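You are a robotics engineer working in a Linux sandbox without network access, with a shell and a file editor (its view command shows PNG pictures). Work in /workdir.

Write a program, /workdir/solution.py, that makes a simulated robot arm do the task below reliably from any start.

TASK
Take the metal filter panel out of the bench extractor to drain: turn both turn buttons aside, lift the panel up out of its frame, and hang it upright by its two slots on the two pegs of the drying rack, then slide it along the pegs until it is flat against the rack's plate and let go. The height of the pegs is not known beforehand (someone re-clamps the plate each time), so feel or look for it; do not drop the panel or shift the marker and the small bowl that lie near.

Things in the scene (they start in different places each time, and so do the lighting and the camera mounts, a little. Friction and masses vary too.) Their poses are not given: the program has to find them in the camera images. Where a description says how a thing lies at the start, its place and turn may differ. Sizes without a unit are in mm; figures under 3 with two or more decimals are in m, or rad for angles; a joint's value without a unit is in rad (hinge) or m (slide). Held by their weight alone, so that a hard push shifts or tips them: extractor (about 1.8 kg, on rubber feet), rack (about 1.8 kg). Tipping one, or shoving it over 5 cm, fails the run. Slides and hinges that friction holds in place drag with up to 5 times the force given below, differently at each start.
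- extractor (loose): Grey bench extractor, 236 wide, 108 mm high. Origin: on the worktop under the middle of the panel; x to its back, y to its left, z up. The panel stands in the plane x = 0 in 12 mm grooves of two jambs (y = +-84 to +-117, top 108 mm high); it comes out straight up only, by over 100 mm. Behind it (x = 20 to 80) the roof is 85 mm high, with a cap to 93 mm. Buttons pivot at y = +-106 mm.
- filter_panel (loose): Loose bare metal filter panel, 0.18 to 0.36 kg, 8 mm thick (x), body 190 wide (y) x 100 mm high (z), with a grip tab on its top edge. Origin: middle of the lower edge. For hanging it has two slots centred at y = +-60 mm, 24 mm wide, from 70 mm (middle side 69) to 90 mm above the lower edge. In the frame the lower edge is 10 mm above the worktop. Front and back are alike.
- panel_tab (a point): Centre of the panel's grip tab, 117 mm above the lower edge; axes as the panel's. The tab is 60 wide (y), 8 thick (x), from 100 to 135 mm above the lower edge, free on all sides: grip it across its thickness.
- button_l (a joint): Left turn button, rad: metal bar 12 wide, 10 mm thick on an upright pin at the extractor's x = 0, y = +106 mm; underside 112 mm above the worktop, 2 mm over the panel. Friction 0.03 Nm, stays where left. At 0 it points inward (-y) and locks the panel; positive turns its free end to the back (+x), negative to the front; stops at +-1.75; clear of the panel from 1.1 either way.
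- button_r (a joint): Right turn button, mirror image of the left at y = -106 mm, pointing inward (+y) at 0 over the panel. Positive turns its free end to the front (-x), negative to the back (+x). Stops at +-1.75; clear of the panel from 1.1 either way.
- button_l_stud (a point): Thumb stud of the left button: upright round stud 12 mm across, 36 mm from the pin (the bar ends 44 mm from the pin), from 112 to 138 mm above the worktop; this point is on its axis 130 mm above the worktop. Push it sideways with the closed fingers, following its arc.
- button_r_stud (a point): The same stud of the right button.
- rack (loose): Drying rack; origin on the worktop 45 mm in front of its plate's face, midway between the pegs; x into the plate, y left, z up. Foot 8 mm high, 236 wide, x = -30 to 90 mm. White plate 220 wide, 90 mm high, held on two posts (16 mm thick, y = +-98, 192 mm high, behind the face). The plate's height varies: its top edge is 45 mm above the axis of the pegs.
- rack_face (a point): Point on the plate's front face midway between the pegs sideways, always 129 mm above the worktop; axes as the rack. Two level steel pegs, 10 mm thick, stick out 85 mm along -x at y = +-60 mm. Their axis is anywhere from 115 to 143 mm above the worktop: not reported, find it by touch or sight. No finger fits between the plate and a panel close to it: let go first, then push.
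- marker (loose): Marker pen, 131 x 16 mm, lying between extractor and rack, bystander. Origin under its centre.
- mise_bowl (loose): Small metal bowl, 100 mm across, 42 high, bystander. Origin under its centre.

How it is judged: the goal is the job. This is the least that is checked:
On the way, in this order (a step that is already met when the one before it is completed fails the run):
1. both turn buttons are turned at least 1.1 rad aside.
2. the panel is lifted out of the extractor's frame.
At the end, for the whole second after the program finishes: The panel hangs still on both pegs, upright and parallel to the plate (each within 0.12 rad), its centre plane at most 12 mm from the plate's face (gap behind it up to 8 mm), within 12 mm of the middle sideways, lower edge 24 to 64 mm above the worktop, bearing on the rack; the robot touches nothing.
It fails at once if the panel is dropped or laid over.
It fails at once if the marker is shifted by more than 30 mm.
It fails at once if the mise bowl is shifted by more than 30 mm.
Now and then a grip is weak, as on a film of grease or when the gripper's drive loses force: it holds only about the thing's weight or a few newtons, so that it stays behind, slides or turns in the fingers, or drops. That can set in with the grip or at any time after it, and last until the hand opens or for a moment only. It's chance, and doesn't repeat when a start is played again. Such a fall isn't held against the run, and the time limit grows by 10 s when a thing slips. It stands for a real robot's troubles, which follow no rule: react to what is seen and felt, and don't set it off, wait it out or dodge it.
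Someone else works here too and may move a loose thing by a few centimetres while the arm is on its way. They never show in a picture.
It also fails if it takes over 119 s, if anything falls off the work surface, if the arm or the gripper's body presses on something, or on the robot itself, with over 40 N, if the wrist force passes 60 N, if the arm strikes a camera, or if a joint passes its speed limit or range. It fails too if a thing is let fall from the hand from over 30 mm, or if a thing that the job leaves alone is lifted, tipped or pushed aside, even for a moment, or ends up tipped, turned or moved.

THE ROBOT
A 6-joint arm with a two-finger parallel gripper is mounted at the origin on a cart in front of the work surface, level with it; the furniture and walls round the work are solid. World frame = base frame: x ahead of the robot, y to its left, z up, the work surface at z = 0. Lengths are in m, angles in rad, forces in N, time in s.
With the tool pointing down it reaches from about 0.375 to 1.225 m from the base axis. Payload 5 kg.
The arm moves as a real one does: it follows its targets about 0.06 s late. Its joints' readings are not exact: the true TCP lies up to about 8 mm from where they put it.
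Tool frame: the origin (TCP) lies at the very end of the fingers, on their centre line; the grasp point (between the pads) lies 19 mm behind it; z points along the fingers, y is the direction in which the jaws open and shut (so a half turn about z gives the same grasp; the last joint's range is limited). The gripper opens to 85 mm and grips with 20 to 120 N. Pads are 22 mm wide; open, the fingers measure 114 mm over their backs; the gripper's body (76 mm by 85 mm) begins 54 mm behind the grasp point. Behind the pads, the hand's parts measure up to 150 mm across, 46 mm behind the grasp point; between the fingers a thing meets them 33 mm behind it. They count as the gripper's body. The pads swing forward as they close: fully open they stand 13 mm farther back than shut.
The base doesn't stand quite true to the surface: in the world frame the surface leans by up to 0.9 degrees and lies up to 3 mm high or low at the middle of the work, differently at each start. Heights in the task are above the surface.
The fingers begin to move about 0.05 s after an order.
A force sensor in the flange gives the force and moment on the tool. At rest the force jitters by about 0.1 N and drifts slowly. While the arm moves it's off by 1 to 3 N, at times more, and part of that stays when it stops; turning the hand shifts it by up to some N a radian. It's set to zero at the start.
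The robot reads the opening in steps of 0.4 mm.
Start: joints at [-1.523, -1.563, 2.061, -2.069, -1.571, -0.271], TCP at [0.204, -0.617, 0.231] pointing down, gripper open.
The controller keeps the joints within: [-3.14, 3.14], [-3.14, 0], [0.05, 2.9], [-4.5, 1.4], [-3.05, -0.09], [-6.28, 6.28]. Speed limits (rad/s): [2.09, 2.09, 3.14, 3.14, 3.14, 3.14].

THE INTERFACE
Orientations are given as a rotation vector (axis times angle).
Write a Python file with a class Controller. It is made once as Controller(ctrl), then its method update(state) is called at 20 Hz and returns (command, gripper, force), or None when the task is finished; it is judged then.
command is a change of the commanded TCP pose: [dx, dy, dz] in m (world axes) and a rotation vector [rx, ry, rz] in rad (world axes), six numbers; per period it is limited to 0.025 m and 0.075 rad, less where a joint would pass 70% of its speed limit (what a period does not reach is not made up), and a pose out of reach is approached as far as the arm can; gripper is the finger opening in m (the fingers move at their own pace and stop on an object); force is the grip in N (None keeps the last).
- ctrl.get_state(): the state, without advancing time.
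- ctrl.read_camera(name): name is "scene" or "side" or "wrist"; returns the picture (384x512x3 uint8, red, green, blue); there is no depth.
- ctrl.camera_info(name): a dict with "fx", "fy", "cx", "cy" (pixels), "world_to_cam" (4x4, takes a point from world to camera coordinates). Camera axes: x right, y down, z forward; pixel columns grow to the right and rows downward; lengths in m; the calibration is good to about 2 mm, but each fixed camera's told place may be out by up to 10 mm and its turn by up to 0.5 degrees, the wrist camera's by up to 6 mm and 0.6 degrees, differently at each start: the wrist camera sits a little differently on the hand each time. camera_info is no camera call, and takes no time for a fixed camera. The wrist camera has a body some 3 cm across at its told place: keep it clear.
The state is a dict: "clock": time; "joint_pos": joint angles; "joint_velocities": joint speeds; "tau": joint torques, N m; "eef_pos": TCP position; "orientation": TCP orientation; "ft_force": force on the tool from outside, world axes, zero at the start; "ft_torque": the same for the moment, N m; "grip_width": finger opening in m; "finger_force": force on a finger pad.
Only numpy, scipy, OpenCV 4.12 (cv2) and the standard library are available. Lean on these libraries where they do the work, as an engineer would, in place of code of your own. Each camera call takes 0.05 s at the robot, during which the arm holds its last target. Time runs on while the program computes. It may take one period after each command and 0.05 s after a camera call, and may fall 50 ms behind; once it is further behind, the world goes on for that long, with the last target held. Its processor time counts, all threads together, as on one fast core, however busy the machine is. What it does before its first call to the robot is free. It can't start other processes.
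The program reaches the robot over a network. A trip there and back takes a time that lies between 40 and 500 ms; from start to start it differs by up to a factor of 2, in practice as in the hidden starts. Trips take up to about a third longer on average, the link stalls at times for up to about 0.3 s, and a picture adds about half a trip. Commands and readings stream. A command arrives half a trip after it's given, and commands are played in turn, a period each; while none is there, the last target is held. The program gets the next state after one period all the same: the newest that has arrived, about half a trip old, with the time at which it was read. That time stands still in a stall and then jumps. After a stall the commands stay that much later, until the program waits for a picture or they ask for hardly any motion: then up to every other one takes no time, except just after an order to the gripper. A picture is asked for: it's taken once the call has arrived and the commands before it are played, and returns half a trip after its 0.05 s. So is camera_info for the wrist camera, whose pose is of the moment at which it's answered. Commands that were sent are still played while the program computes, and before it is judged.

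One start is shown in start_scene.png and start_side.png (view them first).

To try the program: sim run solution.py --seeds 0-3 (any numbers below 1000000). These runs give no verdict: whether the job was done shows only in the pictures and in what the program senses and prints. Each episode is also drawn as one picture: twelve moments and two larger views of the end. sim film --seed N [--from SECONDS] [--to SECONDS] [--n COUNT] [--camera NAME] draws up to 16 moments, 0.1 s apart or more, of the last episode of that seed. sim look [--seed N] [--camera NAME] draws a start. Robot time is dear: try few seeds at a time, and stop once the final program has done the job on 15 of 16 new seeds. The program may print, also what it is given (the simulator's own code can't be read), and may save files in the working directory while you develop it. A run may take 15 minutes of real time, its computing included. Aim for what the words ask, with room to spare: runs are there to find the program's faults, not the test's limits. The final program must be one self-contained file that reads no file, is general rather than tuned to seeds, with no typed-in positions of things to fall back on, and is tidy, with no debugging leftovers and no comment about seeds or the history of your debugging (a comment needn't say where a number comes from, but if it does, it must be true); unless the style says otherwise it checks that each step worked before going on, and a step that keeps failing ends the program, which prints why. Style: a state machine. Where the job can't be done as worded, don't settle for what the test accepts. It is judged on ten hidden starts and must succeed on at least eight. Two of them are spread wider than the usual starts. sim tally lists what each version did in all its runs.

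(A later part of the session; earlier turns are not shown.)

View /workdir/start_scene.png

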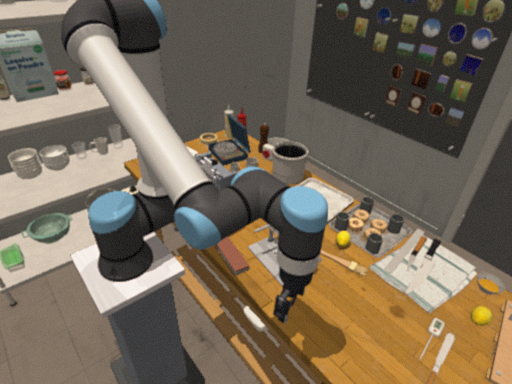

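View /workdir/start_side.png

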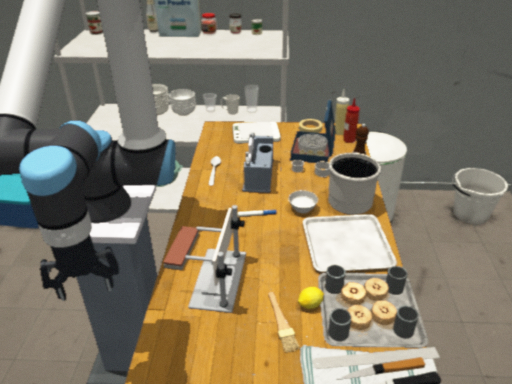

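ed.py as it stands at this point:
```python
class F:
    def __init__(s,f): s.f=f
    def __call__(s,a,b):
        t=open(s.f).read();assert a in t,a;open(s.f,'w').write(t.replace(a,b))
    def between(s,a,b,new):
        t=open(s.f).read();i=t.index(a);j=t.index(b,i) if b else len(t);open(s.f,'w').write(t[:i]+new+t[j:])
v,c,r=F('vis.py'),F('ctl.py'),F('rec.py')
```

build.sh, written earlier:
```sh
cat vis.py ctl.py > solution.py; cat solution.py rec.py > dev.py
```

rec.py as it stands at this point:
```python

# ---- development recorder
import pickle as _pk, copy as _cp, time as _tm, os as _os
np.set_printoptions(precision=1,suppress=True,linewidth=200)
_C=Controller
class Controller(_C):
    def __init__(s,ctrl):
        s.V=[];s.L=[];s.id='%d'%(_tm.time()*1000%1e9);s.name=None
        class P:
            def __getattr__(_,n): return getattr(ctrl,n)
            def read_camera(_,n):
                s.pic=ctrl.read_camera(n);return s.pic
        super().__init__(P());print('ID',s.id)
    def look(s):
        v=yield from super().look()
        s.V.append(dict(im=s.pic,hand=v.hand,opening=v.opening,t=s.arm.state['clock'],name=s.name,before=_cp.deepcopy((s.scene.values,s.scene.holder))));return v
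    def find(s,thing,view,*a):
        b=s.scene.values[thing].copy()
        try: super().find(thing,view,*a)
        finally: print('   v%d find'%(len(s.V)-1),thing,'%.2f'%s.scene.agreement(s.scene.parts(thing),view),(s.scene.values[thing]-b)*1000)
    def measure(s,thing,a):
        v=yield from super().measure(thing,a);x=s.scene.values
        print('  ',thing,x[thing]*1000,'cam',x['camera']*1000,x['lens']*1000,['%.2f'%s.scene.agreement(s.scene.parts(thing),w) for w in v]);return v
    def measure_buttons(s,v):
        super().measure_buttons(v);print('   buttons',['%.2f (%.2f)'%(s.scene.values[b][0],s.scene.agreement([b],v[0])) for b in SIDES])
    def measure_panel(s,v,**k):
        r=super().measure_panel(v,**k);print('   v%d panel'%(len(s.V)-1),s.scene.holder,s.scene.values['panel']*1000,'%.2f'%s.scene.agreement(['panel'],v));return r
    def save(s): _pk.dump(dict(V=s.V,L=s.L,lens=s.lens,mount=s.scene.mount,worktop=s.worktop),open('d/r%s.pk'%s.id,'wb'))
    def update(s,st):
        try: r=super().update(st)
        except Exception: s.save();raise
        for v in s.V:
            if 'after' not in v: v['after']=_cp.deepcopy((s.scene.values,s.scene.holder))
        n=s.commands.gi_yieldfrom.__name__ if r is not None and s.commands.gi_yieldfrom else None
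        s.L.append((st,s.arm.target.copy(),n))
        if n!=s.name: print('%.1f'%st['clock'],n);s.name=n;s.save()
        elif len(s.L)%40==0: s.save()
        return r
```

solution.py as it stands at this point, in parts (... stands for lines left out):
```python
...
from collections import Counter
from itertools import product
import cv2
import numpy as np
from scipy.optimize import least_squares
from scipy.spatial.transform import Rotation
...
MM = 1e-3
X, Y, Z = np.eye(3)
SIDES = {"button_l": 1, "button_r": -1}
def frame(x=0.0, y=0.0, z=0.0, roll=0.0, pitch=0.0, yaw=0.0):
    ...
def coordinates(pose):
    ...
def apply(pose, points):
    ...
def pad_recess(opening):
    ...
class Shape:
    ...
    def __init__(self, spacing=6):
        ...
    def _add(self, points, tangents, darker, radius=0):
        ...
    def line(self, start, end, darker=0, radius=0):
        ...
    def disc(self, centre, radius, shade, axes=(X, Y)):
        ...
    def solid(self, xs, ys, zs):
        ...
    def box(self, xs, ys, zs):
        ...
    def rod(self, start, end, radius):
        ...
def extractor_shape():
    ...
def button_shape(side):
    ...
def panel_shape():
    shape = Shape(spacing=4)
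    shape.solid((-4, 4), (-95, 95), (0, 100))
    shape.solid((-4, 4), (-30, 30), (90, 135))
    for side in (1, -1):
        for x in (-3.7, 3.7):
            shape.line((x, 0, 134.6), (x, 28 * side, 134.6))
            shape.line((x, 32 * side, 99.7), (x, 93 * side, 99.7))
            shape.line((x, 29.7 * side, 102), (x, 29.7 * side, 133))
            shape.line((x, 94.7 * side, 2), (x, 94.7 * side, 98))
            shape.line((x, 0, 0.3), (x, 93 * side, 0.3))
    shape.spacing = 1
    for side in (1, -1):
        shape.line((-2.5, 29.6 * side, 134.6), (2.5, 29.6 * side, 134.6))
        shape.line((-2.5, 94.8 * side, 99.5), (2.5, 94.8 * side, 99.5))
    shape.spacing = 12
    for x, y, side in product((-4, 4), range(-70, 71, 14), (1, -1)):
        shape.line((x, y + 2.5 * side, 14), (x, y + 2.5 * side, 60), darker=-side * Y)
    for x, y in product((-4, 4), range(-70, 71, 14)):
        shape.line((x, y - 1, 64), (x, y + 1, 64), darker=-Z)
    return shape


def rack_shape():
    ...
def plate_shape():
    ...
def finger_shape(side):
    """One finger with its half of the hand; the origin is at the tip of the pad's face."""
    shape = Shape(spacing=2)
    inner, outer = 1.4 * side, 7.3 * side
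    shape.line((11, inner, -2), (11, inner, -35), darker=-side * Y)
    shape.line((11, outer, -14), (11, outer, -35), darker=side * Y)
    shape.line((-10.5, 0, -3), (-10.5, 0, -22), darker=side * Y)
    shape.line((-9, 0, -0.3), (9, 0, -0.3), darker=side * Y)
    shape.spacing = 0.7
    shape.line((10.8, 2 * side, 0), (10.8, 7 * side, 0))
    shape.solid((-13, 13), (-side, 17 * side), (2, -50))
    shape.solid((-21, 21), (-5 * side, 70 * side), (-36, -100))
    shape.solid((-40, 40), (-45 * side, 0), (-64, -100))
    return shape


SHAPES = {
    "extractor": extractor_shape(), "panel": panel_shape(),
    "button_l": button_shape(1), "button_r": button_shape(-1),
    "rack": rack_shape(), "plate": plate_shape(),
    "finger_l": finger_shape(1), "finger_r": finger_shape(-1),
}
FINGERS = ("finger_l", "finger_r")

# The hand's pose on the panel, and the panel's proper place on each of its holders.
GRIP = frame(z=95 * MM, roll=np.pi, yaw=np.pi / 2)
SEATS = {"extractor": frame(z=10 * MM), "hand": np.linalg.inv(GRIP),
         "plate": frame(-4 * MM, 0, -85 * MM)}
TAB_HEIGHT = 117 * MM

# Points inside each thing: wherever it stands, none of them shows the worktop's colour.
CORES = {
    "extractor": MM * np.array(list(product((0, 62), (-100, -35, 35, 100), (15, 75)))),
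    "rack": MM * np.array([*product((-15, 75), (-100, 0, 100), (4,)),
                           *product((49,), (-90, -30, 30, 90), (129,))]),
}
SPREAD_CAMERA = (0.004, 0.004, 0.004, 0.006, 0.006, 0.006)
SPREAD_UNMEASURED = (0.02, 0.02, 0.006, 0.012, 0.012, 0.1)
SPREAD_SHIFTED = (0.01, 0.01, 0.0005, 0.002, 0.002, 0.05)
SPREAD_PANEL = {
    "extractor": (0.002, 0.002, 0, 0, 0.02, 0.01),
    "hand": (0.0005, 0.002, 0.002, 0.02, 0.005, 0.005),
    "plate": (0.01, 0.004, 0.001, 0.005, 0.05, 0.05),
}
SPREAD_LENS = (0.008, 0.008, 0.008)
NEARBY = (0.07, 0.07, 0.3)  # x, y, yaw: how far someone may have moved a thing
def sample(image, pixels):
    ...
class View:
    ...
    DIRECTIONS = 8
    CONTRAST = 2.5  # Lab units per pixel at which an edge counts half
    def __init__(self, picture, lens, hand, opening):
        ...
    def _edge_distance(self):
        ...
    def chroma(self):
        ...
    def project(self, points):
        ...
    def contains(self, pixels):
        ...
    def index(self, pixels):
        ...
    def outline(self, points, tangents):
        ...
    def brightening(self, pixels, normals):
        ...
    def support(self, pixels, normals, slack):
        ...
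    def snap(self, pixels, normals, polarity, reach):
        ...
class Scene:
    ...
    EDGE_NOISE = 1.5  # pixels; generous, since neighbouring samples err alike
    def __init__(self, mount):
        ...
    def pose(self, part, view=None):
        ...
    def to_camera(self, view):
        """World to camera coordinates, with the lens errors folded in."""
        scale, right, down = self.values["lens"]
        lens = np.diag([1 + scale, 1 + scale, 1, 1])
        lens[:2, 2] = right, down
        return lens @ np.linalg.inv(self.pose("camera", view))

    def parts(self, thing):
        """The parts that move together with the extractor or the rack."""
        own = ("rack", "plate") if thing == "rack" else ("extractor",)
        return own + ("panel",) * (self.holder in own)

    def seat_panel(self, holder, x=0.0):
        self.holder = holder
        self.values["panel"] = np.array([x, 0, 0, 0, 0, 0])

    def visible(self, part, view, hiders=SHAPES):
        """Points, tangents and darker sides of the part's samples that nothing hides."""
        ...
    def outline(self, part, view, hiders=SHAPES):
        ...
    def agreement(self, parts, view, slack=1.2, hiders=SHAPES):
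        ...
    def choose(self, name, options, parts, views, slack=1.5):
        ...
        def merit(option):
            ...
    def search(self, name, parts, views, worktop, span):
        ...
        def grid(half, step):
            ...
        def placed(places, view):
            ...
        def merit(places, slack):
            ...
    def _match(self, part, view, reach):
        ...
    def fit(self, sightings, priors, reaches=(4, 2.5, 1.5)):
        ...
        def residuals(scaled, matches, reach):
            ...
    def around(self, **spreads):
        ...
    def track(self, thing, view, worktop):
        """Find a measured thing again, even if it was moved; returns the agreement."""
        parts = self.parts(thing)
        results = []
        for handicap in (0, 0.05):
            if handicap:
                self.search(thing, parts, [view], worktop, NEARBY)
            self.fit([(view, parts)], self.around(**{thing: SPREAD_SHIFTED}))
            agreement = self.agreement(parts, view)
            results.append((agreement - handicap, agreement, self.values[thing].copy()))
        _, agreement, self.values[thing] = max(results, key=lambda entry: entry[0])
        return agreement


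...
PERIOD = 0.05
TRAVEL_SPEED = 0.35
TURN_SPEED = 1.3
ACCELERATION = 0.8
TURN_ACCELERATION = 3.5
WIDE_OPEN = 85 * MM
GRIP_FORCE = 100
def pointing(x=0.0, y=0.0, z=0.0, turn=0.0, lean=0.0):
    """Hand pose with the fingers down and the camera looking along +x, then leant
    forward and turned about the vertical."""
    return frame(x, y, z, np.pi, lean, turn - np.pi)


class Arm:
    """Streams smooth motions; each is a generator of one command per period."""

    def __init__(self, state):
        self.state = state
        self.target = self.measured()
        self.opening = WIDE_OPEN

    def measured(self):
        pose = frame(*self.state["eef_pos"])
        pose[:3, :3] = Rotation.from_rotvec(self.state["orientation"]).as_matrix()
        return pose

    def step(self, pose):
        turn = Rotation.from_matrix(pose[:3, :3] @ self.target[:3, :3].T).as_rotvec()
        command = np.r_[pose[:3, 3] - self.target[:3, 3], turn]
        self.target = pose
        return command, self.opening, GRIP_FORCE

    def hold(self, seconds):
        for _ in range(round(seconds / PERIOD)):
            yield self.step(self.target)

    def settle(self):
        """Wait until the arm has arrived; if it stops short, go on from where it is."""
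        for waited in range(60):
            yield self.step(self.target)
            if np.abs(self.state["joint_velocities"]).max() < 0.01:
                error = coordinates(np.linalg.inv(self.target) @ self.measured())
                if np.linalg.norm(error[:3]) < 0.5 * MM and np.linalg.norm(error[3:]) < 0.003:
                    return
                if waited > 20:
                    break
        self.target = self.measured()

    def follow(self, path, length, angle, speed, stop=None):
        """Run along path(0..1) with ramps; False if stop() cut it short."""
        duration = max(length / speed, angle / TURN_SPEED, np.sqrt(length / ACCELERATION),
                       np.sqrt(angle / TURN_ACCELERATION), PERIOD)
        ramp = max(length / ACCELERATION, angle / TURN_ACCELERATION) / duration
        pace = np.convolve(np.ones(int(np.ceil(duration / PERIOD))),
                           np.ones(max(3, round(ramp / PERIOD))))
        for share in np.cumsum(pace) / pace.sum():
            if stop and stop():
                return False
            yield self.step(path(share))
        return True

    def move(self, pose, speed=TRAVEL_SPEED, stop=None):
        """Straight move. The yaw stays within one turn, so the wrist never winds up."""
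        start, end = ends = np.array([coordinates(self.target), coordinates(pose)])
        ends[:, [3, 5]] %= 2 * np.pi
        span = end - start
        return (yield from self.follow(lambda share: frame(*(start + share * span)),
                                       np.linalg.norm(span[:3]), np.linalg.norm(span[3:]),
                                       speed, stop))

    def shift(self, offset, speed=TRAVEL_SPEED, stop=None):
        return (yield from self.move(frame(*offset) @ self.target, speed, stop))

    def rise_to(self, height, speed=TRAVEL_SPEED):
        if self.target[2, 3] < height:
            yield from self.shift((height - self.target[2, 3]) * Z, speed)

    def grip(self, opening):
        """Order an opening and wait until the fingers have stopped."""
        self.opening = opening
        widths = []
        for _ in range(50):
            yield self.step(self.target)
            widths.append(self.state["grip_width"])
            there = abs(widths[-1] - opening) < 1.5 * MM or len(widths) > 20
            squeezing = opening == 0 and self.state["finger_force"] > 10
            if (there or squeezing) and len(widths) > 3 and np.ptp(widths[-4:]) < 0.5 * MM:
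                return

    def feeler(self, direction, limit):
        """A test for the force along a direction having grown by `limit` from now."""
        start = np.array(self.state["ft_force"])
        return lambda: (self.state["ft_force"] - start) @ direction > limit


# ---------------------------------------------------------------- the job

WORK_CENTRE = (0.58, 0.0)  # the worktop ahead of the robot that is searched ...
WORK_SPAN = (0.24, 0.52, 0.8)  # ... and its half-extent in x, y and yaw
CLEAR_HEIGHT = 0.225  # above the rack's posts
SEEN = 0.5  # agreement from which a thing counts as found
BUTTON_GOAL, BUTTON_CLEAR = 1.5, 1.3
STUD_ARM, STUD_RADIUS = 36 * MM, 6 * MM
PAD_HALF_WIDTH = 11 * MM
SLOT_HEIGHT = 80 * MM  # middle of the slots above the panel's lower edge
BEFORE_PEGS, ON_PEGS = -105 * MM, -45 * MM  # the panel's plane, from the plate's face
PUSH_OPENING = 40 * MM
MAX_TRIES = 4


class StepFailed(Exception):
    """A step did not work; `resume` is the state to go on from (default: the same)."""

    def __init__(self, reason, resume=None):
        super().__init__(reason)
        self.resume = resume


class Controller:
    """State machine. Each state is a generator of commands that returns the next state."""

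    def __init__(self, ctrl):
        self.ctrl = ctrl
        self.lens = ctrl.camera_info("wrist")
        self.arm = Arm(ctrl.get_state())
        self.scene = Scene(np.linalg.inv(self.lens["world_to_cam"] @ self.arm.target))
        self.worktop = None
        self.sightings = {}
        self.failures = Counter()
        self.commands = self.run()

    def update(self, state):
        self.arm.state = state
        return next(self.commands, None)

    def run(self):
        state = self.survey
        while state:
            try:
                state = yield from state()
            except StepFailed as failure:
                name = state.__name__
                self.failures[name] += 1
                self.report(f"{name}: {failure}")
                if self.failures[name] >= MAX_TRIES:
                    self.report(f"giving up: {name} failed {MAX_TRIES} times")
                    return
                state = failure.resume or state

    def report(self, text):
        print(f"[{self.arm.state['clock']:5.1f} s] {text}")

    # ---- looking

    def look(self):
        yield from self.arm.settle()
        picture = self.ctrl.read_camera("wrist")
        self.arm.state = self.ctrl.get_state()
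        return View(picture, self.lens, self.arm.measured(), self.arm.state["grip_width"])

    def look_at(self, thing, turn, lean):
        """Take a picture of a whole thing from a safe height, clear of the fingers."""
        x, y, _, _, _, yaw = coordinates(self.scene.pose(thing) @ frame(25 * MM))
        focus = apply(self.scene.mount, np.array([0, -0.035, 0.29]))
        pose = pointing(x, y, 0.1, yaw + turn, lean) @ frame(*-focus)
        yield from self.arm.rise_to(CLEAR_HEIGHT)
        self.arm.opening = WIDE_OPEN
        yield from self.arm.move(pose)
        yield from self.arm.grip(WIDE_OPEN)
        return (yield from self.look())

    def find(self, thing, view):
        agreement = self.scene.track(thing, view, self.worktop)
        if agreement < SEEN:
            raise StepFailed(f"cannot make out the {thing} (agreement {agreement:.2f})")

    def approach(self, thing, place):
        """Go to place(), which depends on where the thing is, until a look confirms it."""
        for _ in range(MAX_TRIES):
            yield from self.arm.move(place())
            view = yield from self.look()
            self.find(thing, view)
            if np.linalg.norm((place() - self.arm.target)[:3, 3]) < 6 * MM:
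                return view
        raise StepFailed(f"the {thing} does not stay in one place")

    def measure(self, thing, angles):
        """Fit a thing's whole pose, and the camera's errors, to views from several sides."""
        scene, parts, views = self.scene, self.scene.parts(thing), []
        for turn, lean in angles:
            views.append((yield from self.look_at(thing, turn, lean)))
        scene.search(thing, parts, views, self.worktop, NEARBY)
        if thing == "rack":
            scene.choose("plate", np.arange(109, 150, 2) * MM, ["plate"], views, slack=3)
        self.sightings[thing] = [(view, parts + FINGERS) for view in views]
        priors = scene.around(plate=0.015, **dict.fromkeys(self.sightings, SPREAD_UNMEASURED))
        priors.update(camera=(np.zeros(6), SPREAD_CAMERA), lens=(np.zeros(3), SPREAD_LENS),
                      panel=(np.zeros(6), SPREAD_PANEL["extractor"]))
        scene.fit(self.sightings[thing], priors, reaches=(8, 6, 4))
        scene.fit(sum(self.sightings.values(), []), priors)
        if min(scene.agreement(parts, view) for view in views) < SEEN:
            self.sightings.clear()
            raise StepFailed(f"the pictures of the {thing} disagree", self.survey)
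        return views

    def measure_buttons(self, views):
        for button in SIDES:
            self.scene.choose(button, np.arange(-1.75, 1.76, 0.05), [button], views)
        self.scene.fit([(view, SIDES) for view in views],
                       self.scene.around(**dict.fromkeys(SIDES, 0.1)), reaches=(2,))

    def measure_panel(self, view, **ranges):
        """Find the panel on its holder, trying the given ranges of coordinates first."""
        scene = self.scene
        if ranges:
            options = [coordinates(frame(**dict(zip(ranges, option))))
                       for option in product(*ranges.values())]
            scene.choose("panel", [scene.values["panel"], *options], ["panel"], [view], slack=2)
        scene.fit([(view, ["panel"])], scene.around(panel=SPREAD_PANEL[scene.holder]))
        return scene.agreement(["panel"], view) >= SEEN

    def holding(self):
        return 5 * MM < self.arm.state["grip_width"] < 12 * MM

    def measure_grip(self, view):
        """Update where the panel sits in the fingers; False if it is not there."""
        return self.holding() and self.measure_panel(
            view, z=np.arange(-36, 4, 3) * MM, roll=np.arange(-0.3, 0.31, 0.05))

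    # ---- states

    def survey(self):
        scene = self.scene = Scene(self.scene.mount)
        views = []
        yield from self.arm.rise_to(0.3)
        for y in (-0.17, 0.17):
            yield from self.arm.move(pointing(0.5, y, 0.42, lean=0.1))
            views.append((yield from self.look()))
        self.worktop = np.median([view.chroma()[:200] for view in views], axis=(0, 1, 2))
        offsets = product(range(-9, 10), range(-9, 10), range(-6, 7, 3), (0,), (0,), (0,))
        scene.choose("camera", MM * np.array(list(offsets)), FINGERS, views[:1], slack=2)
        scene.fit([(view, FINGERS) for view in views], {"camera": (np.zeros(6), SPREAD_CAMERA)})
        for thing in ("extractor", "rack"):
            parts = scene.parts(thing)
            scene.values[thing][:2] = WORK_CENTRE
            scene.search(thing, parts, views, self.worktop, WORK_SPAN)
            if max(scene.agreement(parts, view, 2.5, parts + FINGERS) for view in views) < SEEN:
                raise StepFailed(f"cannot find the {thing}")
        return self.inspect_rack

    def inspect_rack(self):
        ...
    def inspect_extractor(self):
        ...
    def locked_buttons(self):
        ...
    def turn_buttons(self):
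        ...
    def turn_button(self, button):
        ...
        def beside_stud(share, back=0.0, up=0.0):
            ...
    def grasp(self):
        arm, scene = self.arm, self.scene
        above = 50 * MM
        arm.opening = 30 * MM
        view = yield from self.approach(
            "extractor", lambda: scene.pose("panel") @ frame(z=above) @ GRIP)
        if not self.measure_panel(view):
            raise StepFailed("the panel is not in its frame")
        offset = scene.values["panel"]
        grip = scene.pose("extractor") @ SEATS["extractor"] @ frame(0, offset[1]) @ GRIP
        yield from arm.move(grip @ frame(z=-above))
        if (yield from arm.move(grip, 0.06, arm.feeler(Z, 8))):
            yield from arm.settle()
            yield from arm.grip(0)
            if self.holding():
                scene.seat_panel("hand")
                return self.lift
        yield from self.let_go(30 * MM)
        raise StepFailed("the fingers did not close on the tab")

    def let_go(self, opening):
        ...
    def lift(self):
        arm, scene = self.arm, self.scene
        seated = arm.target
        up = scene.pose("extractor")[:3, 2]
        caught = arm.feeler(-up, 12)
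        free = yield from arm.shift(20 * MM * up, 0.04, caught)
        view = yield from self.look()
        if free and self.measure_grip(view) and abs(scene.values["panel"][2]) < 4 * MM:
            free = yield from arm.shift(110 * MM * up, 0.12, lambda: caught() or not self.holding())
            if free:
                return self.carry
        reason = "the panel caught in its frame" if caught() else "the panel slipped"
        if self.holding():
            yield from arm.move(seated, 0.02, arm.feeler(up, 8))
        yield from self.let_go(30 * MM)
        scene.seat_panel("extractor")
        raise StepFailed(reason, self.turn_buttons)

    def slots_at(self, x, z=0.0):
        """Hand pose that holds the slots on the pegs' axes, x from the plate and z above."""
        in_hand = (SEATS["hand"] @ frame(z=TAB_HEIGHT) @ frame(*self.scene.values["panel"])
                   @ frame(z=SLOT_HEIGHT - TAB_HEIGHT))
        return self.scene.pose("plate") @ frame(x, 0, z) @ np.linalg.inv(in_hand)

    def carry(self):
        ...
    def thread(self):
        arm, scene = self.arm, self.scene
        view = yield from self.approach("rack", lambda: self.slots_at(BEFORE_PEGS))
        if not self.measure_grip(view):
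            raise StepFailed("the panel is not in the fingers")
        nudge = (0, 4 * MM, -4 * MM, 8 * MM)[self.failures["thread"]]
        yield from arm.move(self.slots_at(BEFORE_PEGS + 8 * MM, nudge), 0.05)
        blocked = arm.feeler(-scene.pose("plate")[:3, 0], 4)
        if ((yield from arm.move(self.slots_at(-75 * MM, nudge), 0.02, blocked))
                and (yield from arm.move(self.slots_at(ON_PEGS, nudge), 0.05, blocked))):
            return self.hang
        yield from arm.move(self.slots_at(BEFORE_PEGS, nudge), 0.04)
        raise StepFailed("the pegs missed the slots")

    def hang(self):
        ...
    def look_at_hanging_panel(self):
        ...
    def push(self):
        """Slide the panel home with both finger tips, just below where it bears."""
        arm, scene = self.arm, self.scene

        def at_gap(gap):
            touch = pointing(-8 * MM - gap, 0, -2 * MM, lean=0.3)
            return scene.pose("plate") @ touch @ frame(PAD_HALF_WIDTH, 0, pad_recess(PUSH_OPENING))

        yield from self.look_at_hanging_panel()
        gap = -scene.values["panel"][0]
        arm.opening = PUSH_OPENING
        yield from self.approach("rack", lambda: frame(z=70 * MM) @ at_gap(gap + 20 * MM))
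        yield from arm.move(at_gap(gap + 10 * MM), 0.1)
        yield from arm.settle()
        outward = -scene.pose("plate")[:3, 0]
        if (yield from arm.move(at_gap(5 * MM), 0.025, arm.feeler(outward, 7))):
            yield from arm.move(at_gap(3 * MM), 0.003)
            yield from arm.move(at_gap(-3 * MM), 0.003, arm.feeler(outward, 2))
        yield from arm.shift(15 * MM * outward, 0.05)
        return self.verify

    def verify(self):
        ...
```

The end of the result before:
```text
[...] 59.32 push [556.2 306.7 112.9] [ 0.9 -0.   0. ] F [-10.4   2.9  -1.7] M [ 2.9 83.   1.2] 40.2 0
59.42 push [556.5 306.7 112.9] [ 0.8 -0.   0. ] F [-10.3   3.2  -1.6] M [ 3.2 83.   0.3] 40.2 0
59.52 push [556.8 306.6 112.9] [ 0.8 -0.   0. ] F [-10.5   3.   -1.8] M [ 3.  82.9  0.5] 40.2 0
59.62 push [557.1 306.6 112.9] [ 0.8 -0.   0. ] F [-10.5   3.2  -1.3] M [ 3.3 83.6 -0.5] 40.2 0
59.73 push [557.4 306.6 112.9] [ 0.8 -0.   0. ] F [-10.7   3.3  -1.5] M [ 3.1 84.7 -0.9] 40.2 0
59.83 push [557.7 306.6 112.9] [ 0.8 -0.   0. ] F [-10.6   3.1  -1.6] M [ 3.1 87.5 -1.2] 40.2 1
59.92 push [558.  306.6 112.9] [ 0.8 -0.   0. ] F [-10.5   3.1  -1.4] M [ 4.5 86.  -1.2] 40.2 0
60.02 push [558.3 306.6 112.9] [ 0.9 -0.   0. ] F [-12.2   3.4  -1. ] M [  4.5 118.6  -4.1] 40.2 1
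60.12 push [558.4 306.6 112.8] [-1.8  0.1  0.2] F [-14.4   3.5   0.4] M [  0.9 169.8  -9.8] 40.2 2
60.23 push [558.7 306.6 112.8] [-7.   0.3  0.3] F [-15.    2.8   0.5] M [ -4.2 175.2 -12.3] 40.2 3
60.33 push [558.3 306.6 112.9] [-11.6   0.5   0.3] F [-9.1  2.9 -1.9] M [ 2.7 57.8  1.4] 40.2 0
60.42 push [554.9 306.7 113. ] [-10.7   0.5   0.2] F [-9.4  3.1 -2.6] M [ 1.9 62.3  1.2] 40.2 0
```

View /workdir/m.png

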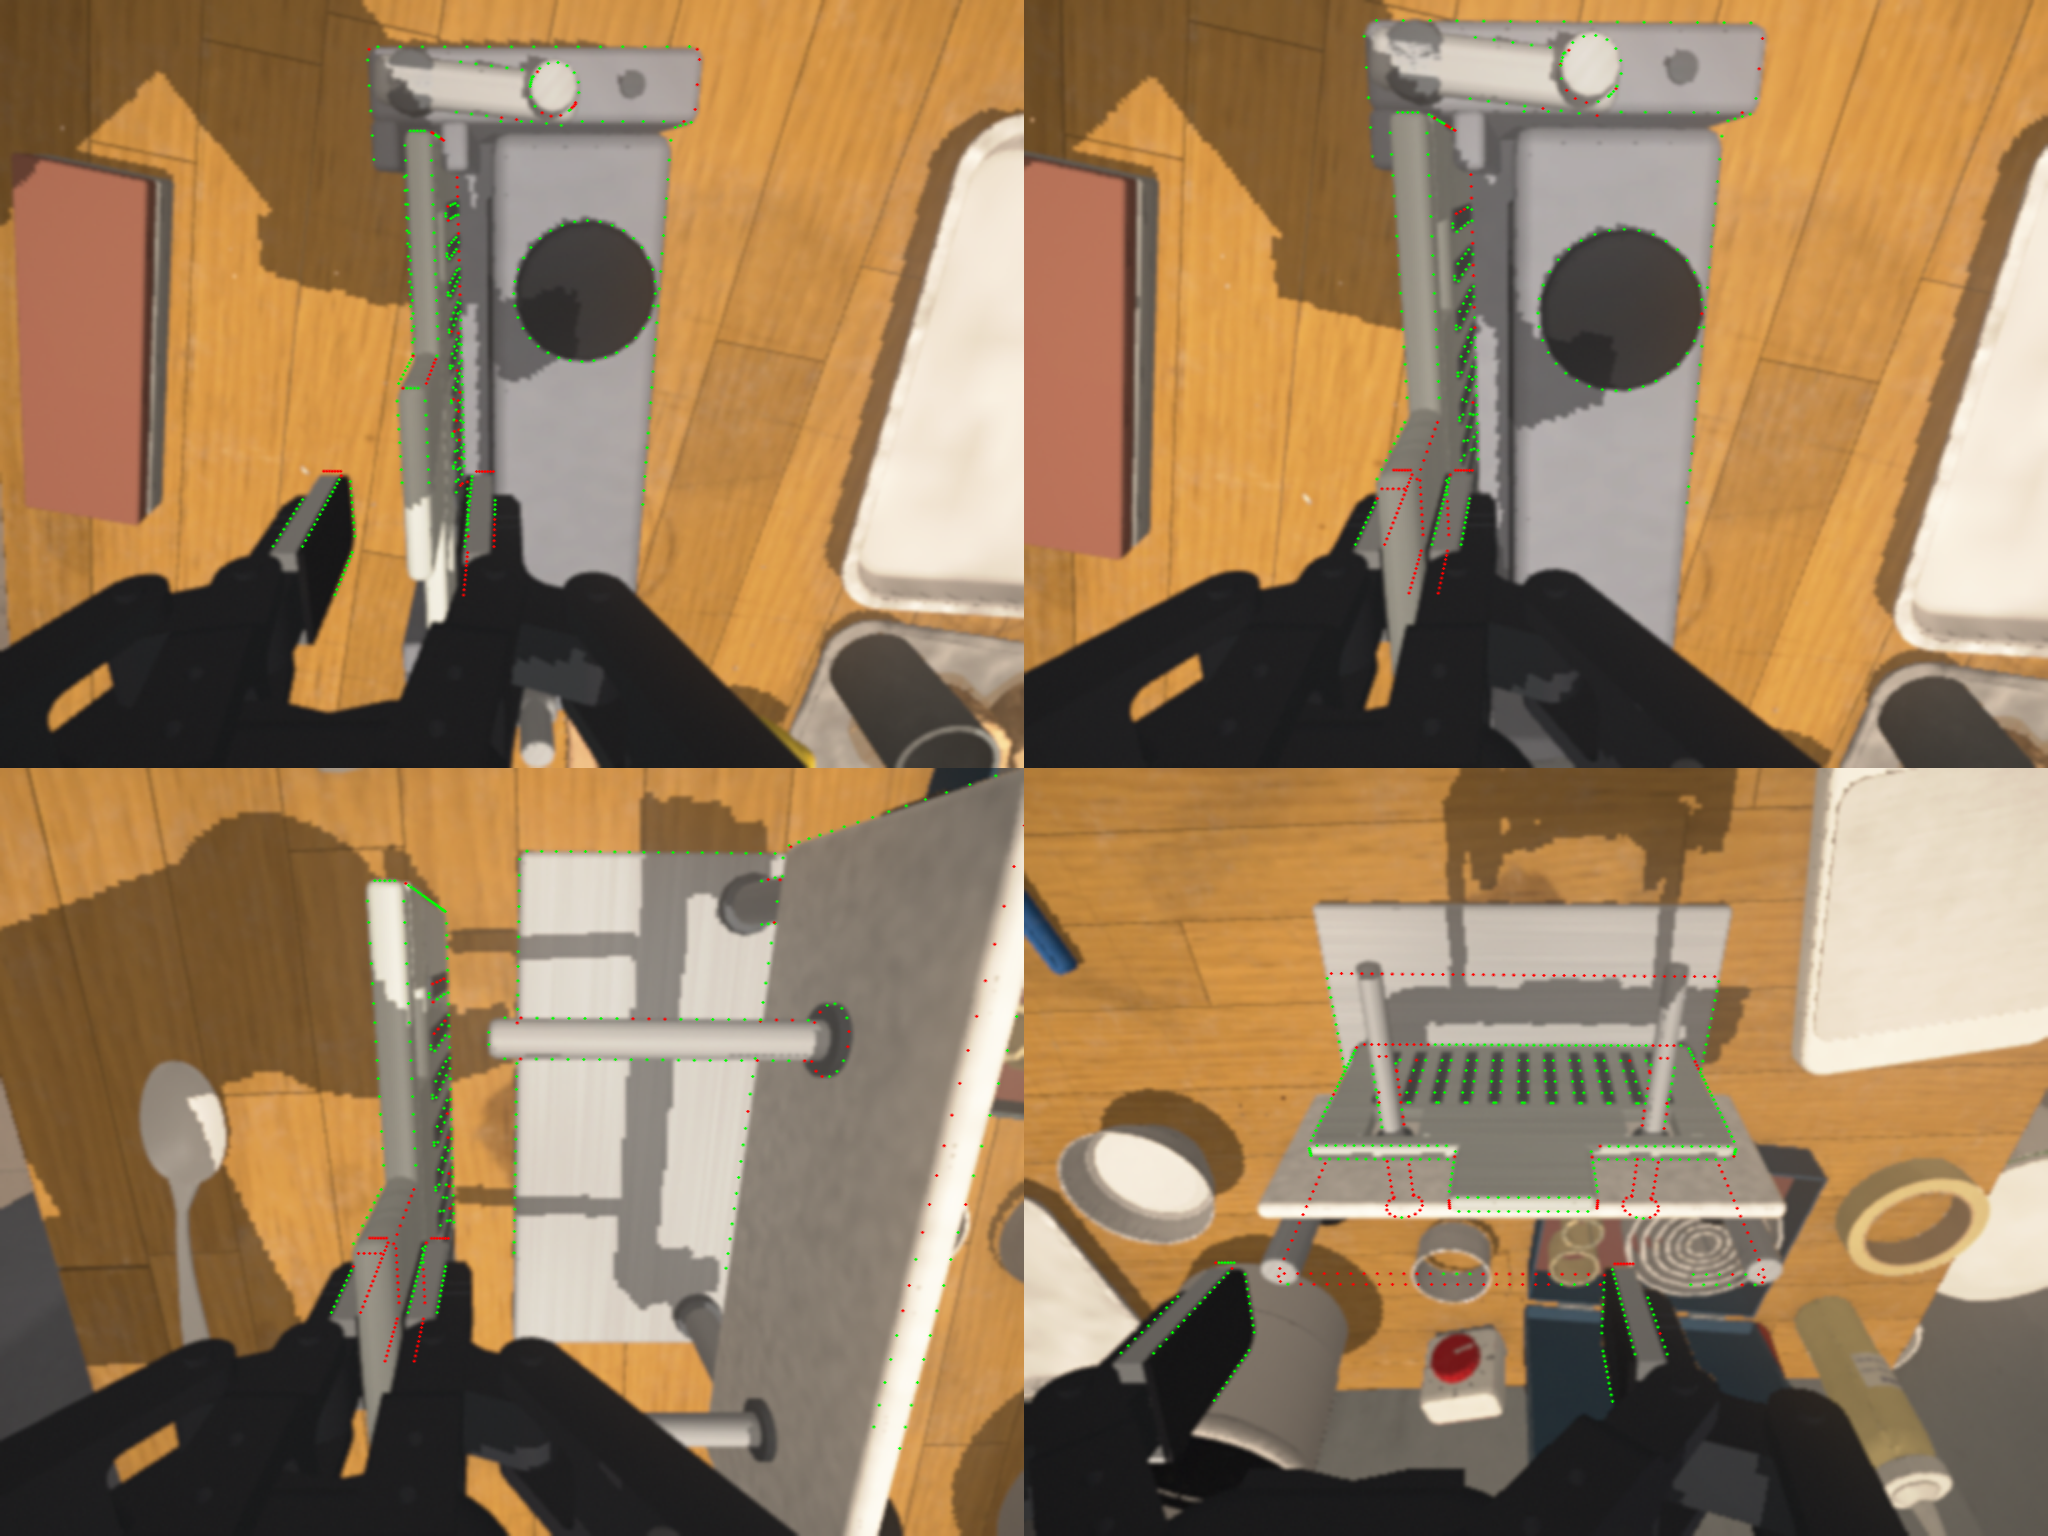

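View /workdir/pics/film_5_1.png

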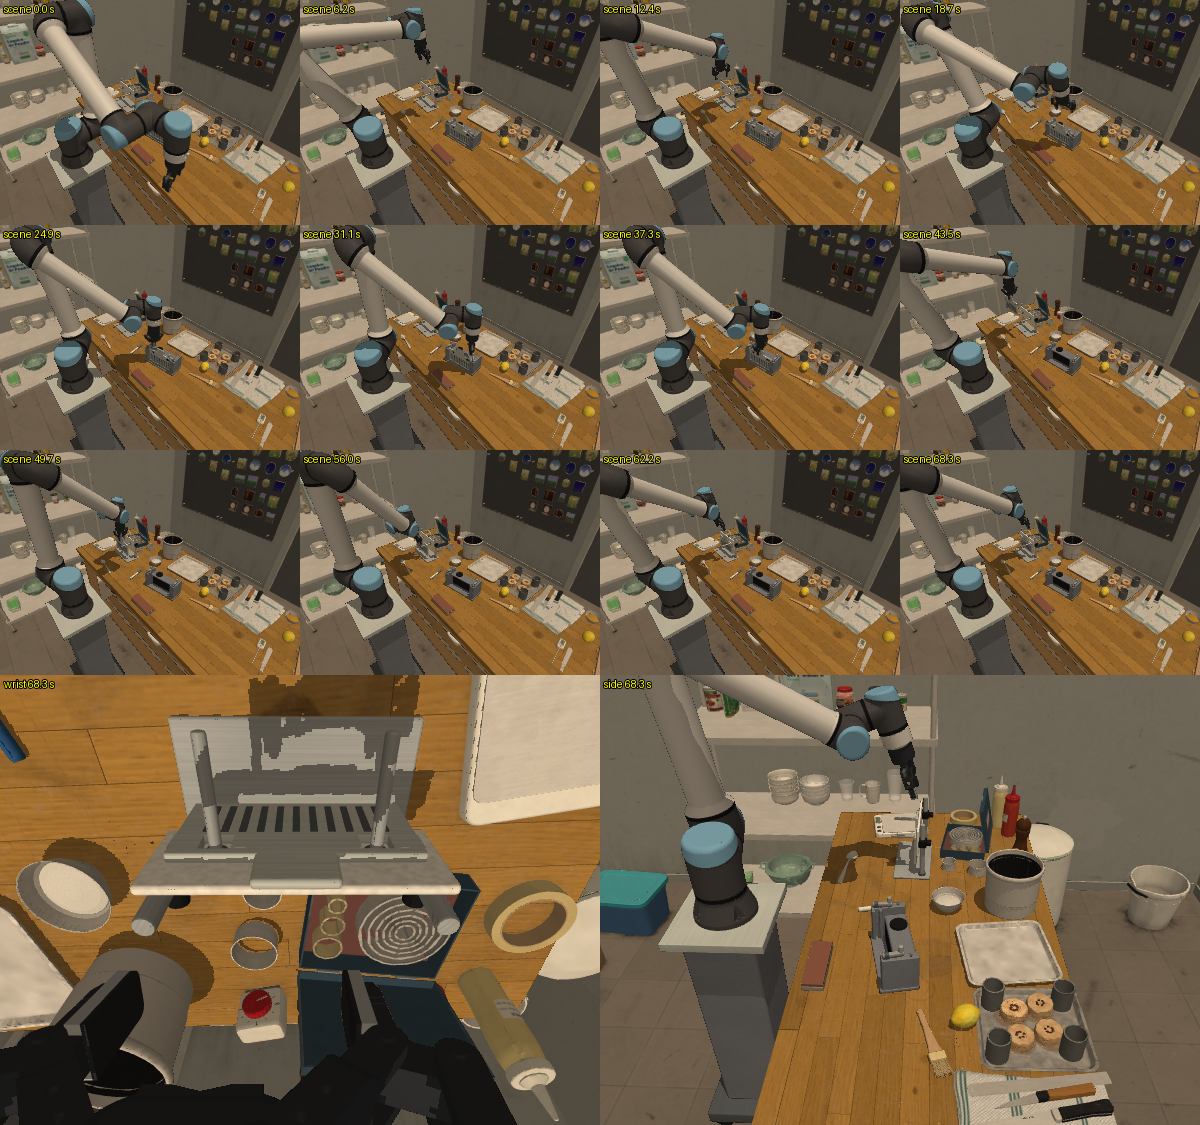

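```bash
cd /workdir; python3 - <<'E'
from ed import *
v.between('    def parts(self','    def seat_panel','')
v('self.parts(thing)','THINGS[thing]')
v('''FINGERS = ("finger_l", "finger_r")
''','''FINGERS = ("finger_l", "finger_r")
THINGS = {"extractor": ("extractor", "panel"), "rack": ("rack", "plate")}
''')
c('self.scene.parts(thing)','THINGS[thing]')
c('''        for thing in ("extractor", "rack"):
            parts = scene.parts(thing)
''','''        for thing, parts in THINGS.items():
''')
r('s.scene.parts(thing)','THINGS[thing]')
v('''        shape.line((-2.5, 94.8''','''        shape.line((-2.5, 30.4 * side, 100), (2.5, 30.4 * side, 100), darker=-side * Y)
        shape.line((-2.5, 94.8''')
v('''(-side, 17 * side), (2, -50))
    shape.solid((-21, 21), (-5 * side, 70 * side), (-36, -100))''','''(side, 17 * side), (2, -50))
    shape.solid((-21, 21), (3 * side, 70 * side), (-38, -100))''')
c.between('    def measure_grip','    # ---- states','''    def measure_slip(self, view):
        """Update how far the panel has moved in the fingers; False if it is not there.

        Seen edge-on, its fitted place is biased, so only the change since the grasp counts.
        """
        if not (self.holding() and self.measure_panel(
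                view, z=np.arange(-36, 4, 3) * MM, roll=np.arange(-0.3, 0.31, 0.05))):
            return False
        _, y, z, roll, _, _ = self.scene.values["panel"] - self.as_grasped
        moved = max(abs(y), abs(z), abs(roll) * 60 * MM) > 2 * MM
        self.slip = frame(0, y, z, roll) if moved else frame()
        return True

''')
c('''        self.worktop = None
''','''        self.worktop = self.as_grasped = self.slip = None
''')
c('''        caught = arm.feeler(-up, 12)''','''        self.measure_panel((yield from self.look()))
        self.as_grasped = scene.values["panel"].copy()
        caught = arm.feeler(-up, 12)''')
c.between('        free = yield from arm.shift(20','        yield from self.let_go(30 * MM)\n        scene.seat','''
        def trouble():
            return caught() or not self.holding()

        sag = 40 * MM
        if ((yield from arm.shift(8 * MM * up, 0.03, trouble))
                and (yield from arm.shift(62 * MM * up, 0.12, trouble))
                and self.measure_slip((yield from self.look()))):
            sag = -self.slip[2, 3]
            if sag < 4 * MM:
                yield from arm.shift(55 * MM * up)
                return self.carry
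        reason = "the panel caught in its frame" if caught() else "the panel slipped"
        if self.holding():
            clearance = arm.target[2, 3] - seated[2, 3] - sag
            yield from arm.shift(-max(clearance - 5 * MM, 0) * up, 0.08)
            yield from arm.settle()
            yield from arm.move(seated, 0.008, arm.feeler(up, 1.5))
''')
c('''        in_hand = (SEATS["hand"] @ frame(z=TAB_HEIGHT) @ frame(*self.scene.values["panel"])
''','''        in_hand = (SEATS["hand"] @ frame(z=TAB_HEIGHT) @ self.slip
''')
c('self.measure_grip(','self.measure_slip(')
c('''        yield from arm.shift(15 * MM * outward, 0.05)
''','''        yield from arm.shift(15 * MM * outward, 0.05)
        scene.seat_panel("plate")
''')
r('''    def save(s)''','''    def hang(s):
        z=s.arm.target[2,3];g=super().hang();m=z
        try:
            while 1:
                x=next(g);m=min(m,s.arm.state['eef_pos'][2]);yield x
        except StopIteration as e:
            print('   lowered %.1f'%((z-m)*1000));return e.value
    def save(s)''')
E
sh build.sh; sim run dev.py --seeds 2-5
```

```text
seed 2: ran (74.3 s, 7.25 s of it while the program computed)
  peaks (forces smoothed over 0.04 s; joint_speed as a share of its limit): {'wrist_N': 14.44, 'joint_speed': 0.59}; upsets: ['rack was moved 19 mm at 50.4 s']
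  printed:
    ID 215605232
    0.1 survey
    5.6 inspect_rack
       rack [ 497.1 -136.5   -9.5   13.2   10.3 -211.1] cam [-1.1 -4.1  0.2  0.3 -0.8 -5.5] [1.8 4.2 4.3] ['0.82', '0.77', '0.78']
    [ 15.0 s] the pegs are 132.3 mm high
    14.5 inspect_extractor
       extractor [ 499.8  267.8   -5.7    4.7    5.9 -191.4] cam [-1.4 -4.5  0.6 -1.2  0.5 -7.3] [-0.8  4.3  4.1] ['0.69', '0.82', '0.82']
       buttons ['0.09 (0.71)', '-0.01 (0.61)']
    22.2 turn_buttons
       v8 find extractor 0.80 [-1.1 -0.7  0.1 -0.   0.3 -0.4]
       v9 find extractor 0.80 [ 0.5  0.5  0.2  0.1  0.4 -1.6]
       v10 find extractor 0.75 [ 0.4  0.4 -0.1  0.2  0.2  1.3]
       buttons ['1.45 (0.69)', '-1.54 (0.53)']
    38.1 grasp
       v11 find extractor 0.73 [ 0.2  0.2  0.1 -0.  -0.4  1.7]
       v11 panel extractor [-1.  -0.1  0.   0.   1.2  0.2] 0.68
    42.9 lift
       v12 panel hand [ 0.  -0.3  1.7  7.   1.9  0.9] 0.70
       v13 panel hand [ 0.1 -0.2  2.2  2.3  4.2  0.8] 0.71
    46.3 carry
       v14 find rack 0.77 [-0.2 -0.3 -0.   0.2  0.1  2.9]
    48.8 thread
       v15 find rack 0.75 [17.  -8.9  0.3  0.6  0.3 -2.1]
       v16 find rack 0.66 [-0.1  0.1 -0.1  0.2 -0.2 -1.9]
       v16 panel hand [ 0.2  0.1  2.8 -6.7  4.8  2.2] 0.77
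    55.3 hang
       lowered 5.7
    58.8 push
       v17 find rack 0.74 [-0.1  0.  -0.5  0.3 -0.3  2.5]
       v17 panel plate [-41.4  -0.4   0.1  -0.1  -5.3  -2.7] 0.68
       v18 find rack 0.80 [-0.7 -0.1  0.1  0.3  0.   1.8]
    70.3 verify
       v19 find rack 0.77 [ 1.   0.1 -0.2 -0.   0.6 -0.4]
       v19 panel plate [ 0.3 -0.8  0.   0.6 -2.  -1.5] 0.69
    [ 72.5 s] done: the panel hangs -0.3 mm from the plate, -0.8 mm off the middle
    71.9 None
seed 3: ran (67.56 s, 7.1 s of it while the program computed)
  peaks (forces smoothed over 0.04 s; joint_speed as a share of its limit): {'wrist_N': 11.92, 'joint_speed': 0.59}; upsets: ['rack was moved 25 mm at 8.8 s']
  printed:
    ID 215605279
    0.1 survey
    5.3 inspect_rack
       rack [ 425.1  194.8   -9.8    4.4   -4.9 -160.4] cam [-1.9  0.5  3.1  0.8  8.  -2.5] [3.5 3.1 7.2] ['0.73', '0.76', '0.75']
    [ 13.3 s] the pegs are 142.4 mm high
    12.9 inspect_extractor
       extractor [ 521.8 -149.   -11.     8.6   -7.6   32.3] cam [-2.6 -0.1  3.2  0.9  8.8 -7.3] [ 4.5 -0.1  5.2] ['0.62', '0.77', '0.74']
       buttons ['0.04 (0.57)', '0.17 (0.56)']
    19.4 turn_buttons
       v8 find extractor 0.83 [-0.6 -0.6  0.1  0.   0.7 -2.4]
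       v9 find extractor 0.83 [ 0.3  0.5  0.1 -0.1  0.6  4.4]
       v10 find extractor 0.64 [-0.  -0.  -0.1  0.2 -0.2 -2.5]
       buttons ['1.45 (0.60)', '-1.50 (0.79)']
    35.0 grasp
       v11 find extractor 0.62 [ 0.5  0.1  0.3  0.2 -1.   4.6]
       v11 panel extractor [-1.1  0.1  0.   0.  -0.9 -0.9] 0.57
    39.5 lift
       v12 panel hand [-0.2 -0.4  2.  16.1 -0.2  4.1] 0.63
       v13 panel hand [-0.1 -0.8  2.4 23.1 -0.6  4.7] 0.61
    42.4 carry
       v14 find rack 0.81 [ 0.4 -0.6 -0.3 -0.4 -0.5  2.1]
    44.9 thread
       v15 find rack 0.72 [ 0.1  0.4  0.1 -0.2  0.4 -1.7]
       v15 panel hand [-0.  -0.2  2.8  2.4 -0.1  7.8] 0.70
    49.7 hang
       lowered 5.9
    53.0 push
       v16 find rack 0.76 [-0.5 -0.3 -0.3 -0.   0.2 -0. ]
       v16 panel plate [-40.9  -0.1  -0.3   0.1  -3.4   7.8] 0.73
       v17 find rack 0.77 [-0.5 -0.2  0.  -0.1 -0.1 -0.9]
    63.8 verify
       v18 find rack 0.77 [ 0.9  0.1 -0.1 -0.1  0.6  2.1]
       v18 panel plate [-0.  -0.3 -0.1  0.5 -2.8  0.9] 0.77
    [ 65.7 s] done: the panel hangs 0.0 mm from the plate, -0.3 mm off the middle
    65.3 None
seed 4: ran (69.62 s, 6.67 s of it while the program computed)
  peaks (forces smoothed over 0.04 s; joint_speed as a share of its limit): {'wrist_N': 12.73, 'joint_speed': 0.59}
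  printed:
    ID 215605206
    0.1 survey
    5.5 inspect_rack
       rack [ 540.8 -110.3   -5.3   -2.6   15.7 -150.6] cam [-1.5  2.6 -2.6 -1.2  4.5 -0.9] [2.1 1.1 8.1] ['0.77', '0.77', '0.81']
    [ 14.1 s] the pegs are 125.9 mm high
    13.7 inspect_extractor
       extractor [ 513.6  229.4   -5.2  -10.5   12.2 -188.7] cam [-1.7  2.3 -2.6 -1.5  6.1 -3.1] [0.2 2.1 6.5] ['0.64', '0.82', '0.82']
       buttons ['0.16 (0.61)', '0.31 (0.45)']
    20.4 turn_buttons
       v8 find extractor 0.83 [-0.4 -0.6  0.2 -0.   0.7  0.1]
       v9 find extractor 0.86 [-0.6  0.5 -0.1 -0.2  0.2 -1.1]
       v10 find extractor 0.77 [ 0.7  0.2 -0.   0.4  0.6  0.7]
       buttons ['1.46 (0.64)', '-1.52 (0.83)']
    36.1 grasp
       v11 find extractor 0.70 [ 0.2  0.3  0.3  0.3 -0.4  2.5]
       v11 panel extractor [-0.9 -0.1  0.   0.  -0.  -2.1] 0.61
    40.8 lift
       v12 panel hand [-0.2 -0.3  1.6 12.5  0.8  4.4] 0.64
       v13 panel hand [-0.1 -0.3  2.9  2.3 -0.5  3.8] 0.65
    43.9 carry
       v14 find rack 0.79 [-0.1 -0.2  0.1 -0.3 -0.   2.3]
    46.3 thread
       v15 find rack 0.64 [ 0.3  0.5 -0.   0.8  0.2 -2.7]
       v15 panel hand [-0.1  0.1  3.1 -8.3  0.3  7.2] 0.68
    51.3 hang
       lowered 5.7
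    54.6 push
       v16 find rack 0.70 [-0.3 -0.3 -0.4  0.4 -0.1  1.4]
       v16 panel plate [-41.3   0.1  -0.    0.9  -6.2   7. ] 0.83
       v17 find rack 0.80 [-0.6 -0.   0.   0.2 -0.1 -2.6]
    65.8 verify
       v18 find rack 0.82 [ 1.1 -0.1 -0.2  0.1  0.2  4.5]
       v18 panel plate [ -0.4  -0.2   0.3   2.1 -10.7   0.4] 0.71
    [ 67.8 s] done: the panel hangs 0.4 mm from the plate, -0.2 mm off the middle
    67.4 None
seed 5: ran (77.52 s, 7.23 s of it while the program computed)
  peaks (forces smoothed over 0.04 s; joint_speed as a share of its limit): {'wrist_N': 11.06, 'joint_speed': 0.59}
  printed:
    ID 215605203
    0.1 survey
    5.3 inspect_rack
       rack [ 509.8  196.1   -3.5    6.4   11.8 -212.6] cam [-2.5  4.6  0.6  0.9  1.8 -7.5] [-2.1  2.6  0.7] ['0.81', '0.78', '0.80']
    [ 13.3 s] the pegs are 137.8 mm high
    12.9 inspect_extractor
       extractor [ 442.5 -192.8   -9.3   16.2    6.1 -100.6] cam [ -3.2   4.2   0.7   0.2   4.4 -12.2] [-2.4  1.5 -0.1] ['0.66', '0.82', '0.81']
       buttons ['0.25 (0.53)', '0.25 (0.59)']
    19.7 turn_buttons
       v8 find extractor 0.78 [-0.6 -0.7 -0.1 -0.1  0.2 -0.1]
       v9 find extractor 0.86 [ 0.9  0.7 -0.1 -0.1  0.1 -0.6]
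       v10 find extractor 0.73 [-0.8 -0.   0.   0.2  1.1  0.4]
       buttons ['1.45 (0.67)', '-1.51 (0.77)']
    35.2 grasp
       v11 find extractor 0.72 [ 0.4  0.2  0.1  0.2 -0.4  1.6]
       v11 panel extractor [-0.8 -0.1  0.   0.   1.  -0.1] 0.64
    39.8 lift
       v12 panel hand [-0.2 -0.6  1.8 16.8 -1.3  4.6] 0.69
    [ 43.3 s] lift: the panel slipped
    43.3 turn_buttons
       v14 find extractor 0.71 [-0.5 -0.4  0.1  0.1  1.4  2.6]
       buttons ['1.45 (0.69)', '-1.51 (0.71)']
    44.6 grasp
       v15 find extractor 0.71 [ 0.3  0.3  0.2  0.3 -0.4  1.4]
       v15 panel extractor [-0.   0.1  0.   0.  -0.4  4.3] 0.63
    49.1 lift
       v16 panel hand [-0.2 -0.5  1.5 16.5 -0.4  3.8] 0.66
       v17 panel hand [-0.2 -0.6  1.1 11.3  0.9  6.1] 0.66
    52.0 carry
       v18 find rack 0.75 [ 0.2 -0.2 -0.  -0.1 -0.7  0.4]
    54.6 thread
       v19 find rack 0.69 [-0.1  0.3 -0.2  0.5 -0.2 -2.2]
       v19 panel hand [-0.1 -0.2  1.6  1.8  0.7  8.1] 0.70
    59.5 hang
       lowered 5.4
    62.8 push
       v20 find rack 0.73 [-0.2 -0.4 -0.2  0.   0.3  3. ]
       v20 panel plate [-41.2  -0.2   0.   -0.1  -7.    4.2] 0.80
       v21 find rack 0.82 [-0.5 -0.1  0.1  0.1 -0.1 -2.7]
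    73.8 verify
       v22 find rack 0.78 [ 1.  -0.1 -0.  -0.   1.   3.8]
       v22 panel plate [-0.1 -0.4  0.2  0.4 -9.8  0.5] 0.69
    [ 75.7 s] done: the panel hangs 0.1 mm from the plate, -0.4 mm off the middle
    75.3 None
seed 2 drawn, picture: /workdir/pics/film_9_2.png
seed 3 drawn, picture: /workdir/pics/film_9_3.png
seed 4 drawn, picture: /workdir/pics/film_9_4.png
seed 5 drawn, picture: /workdir/pics/film_9_5.png
4 run
```

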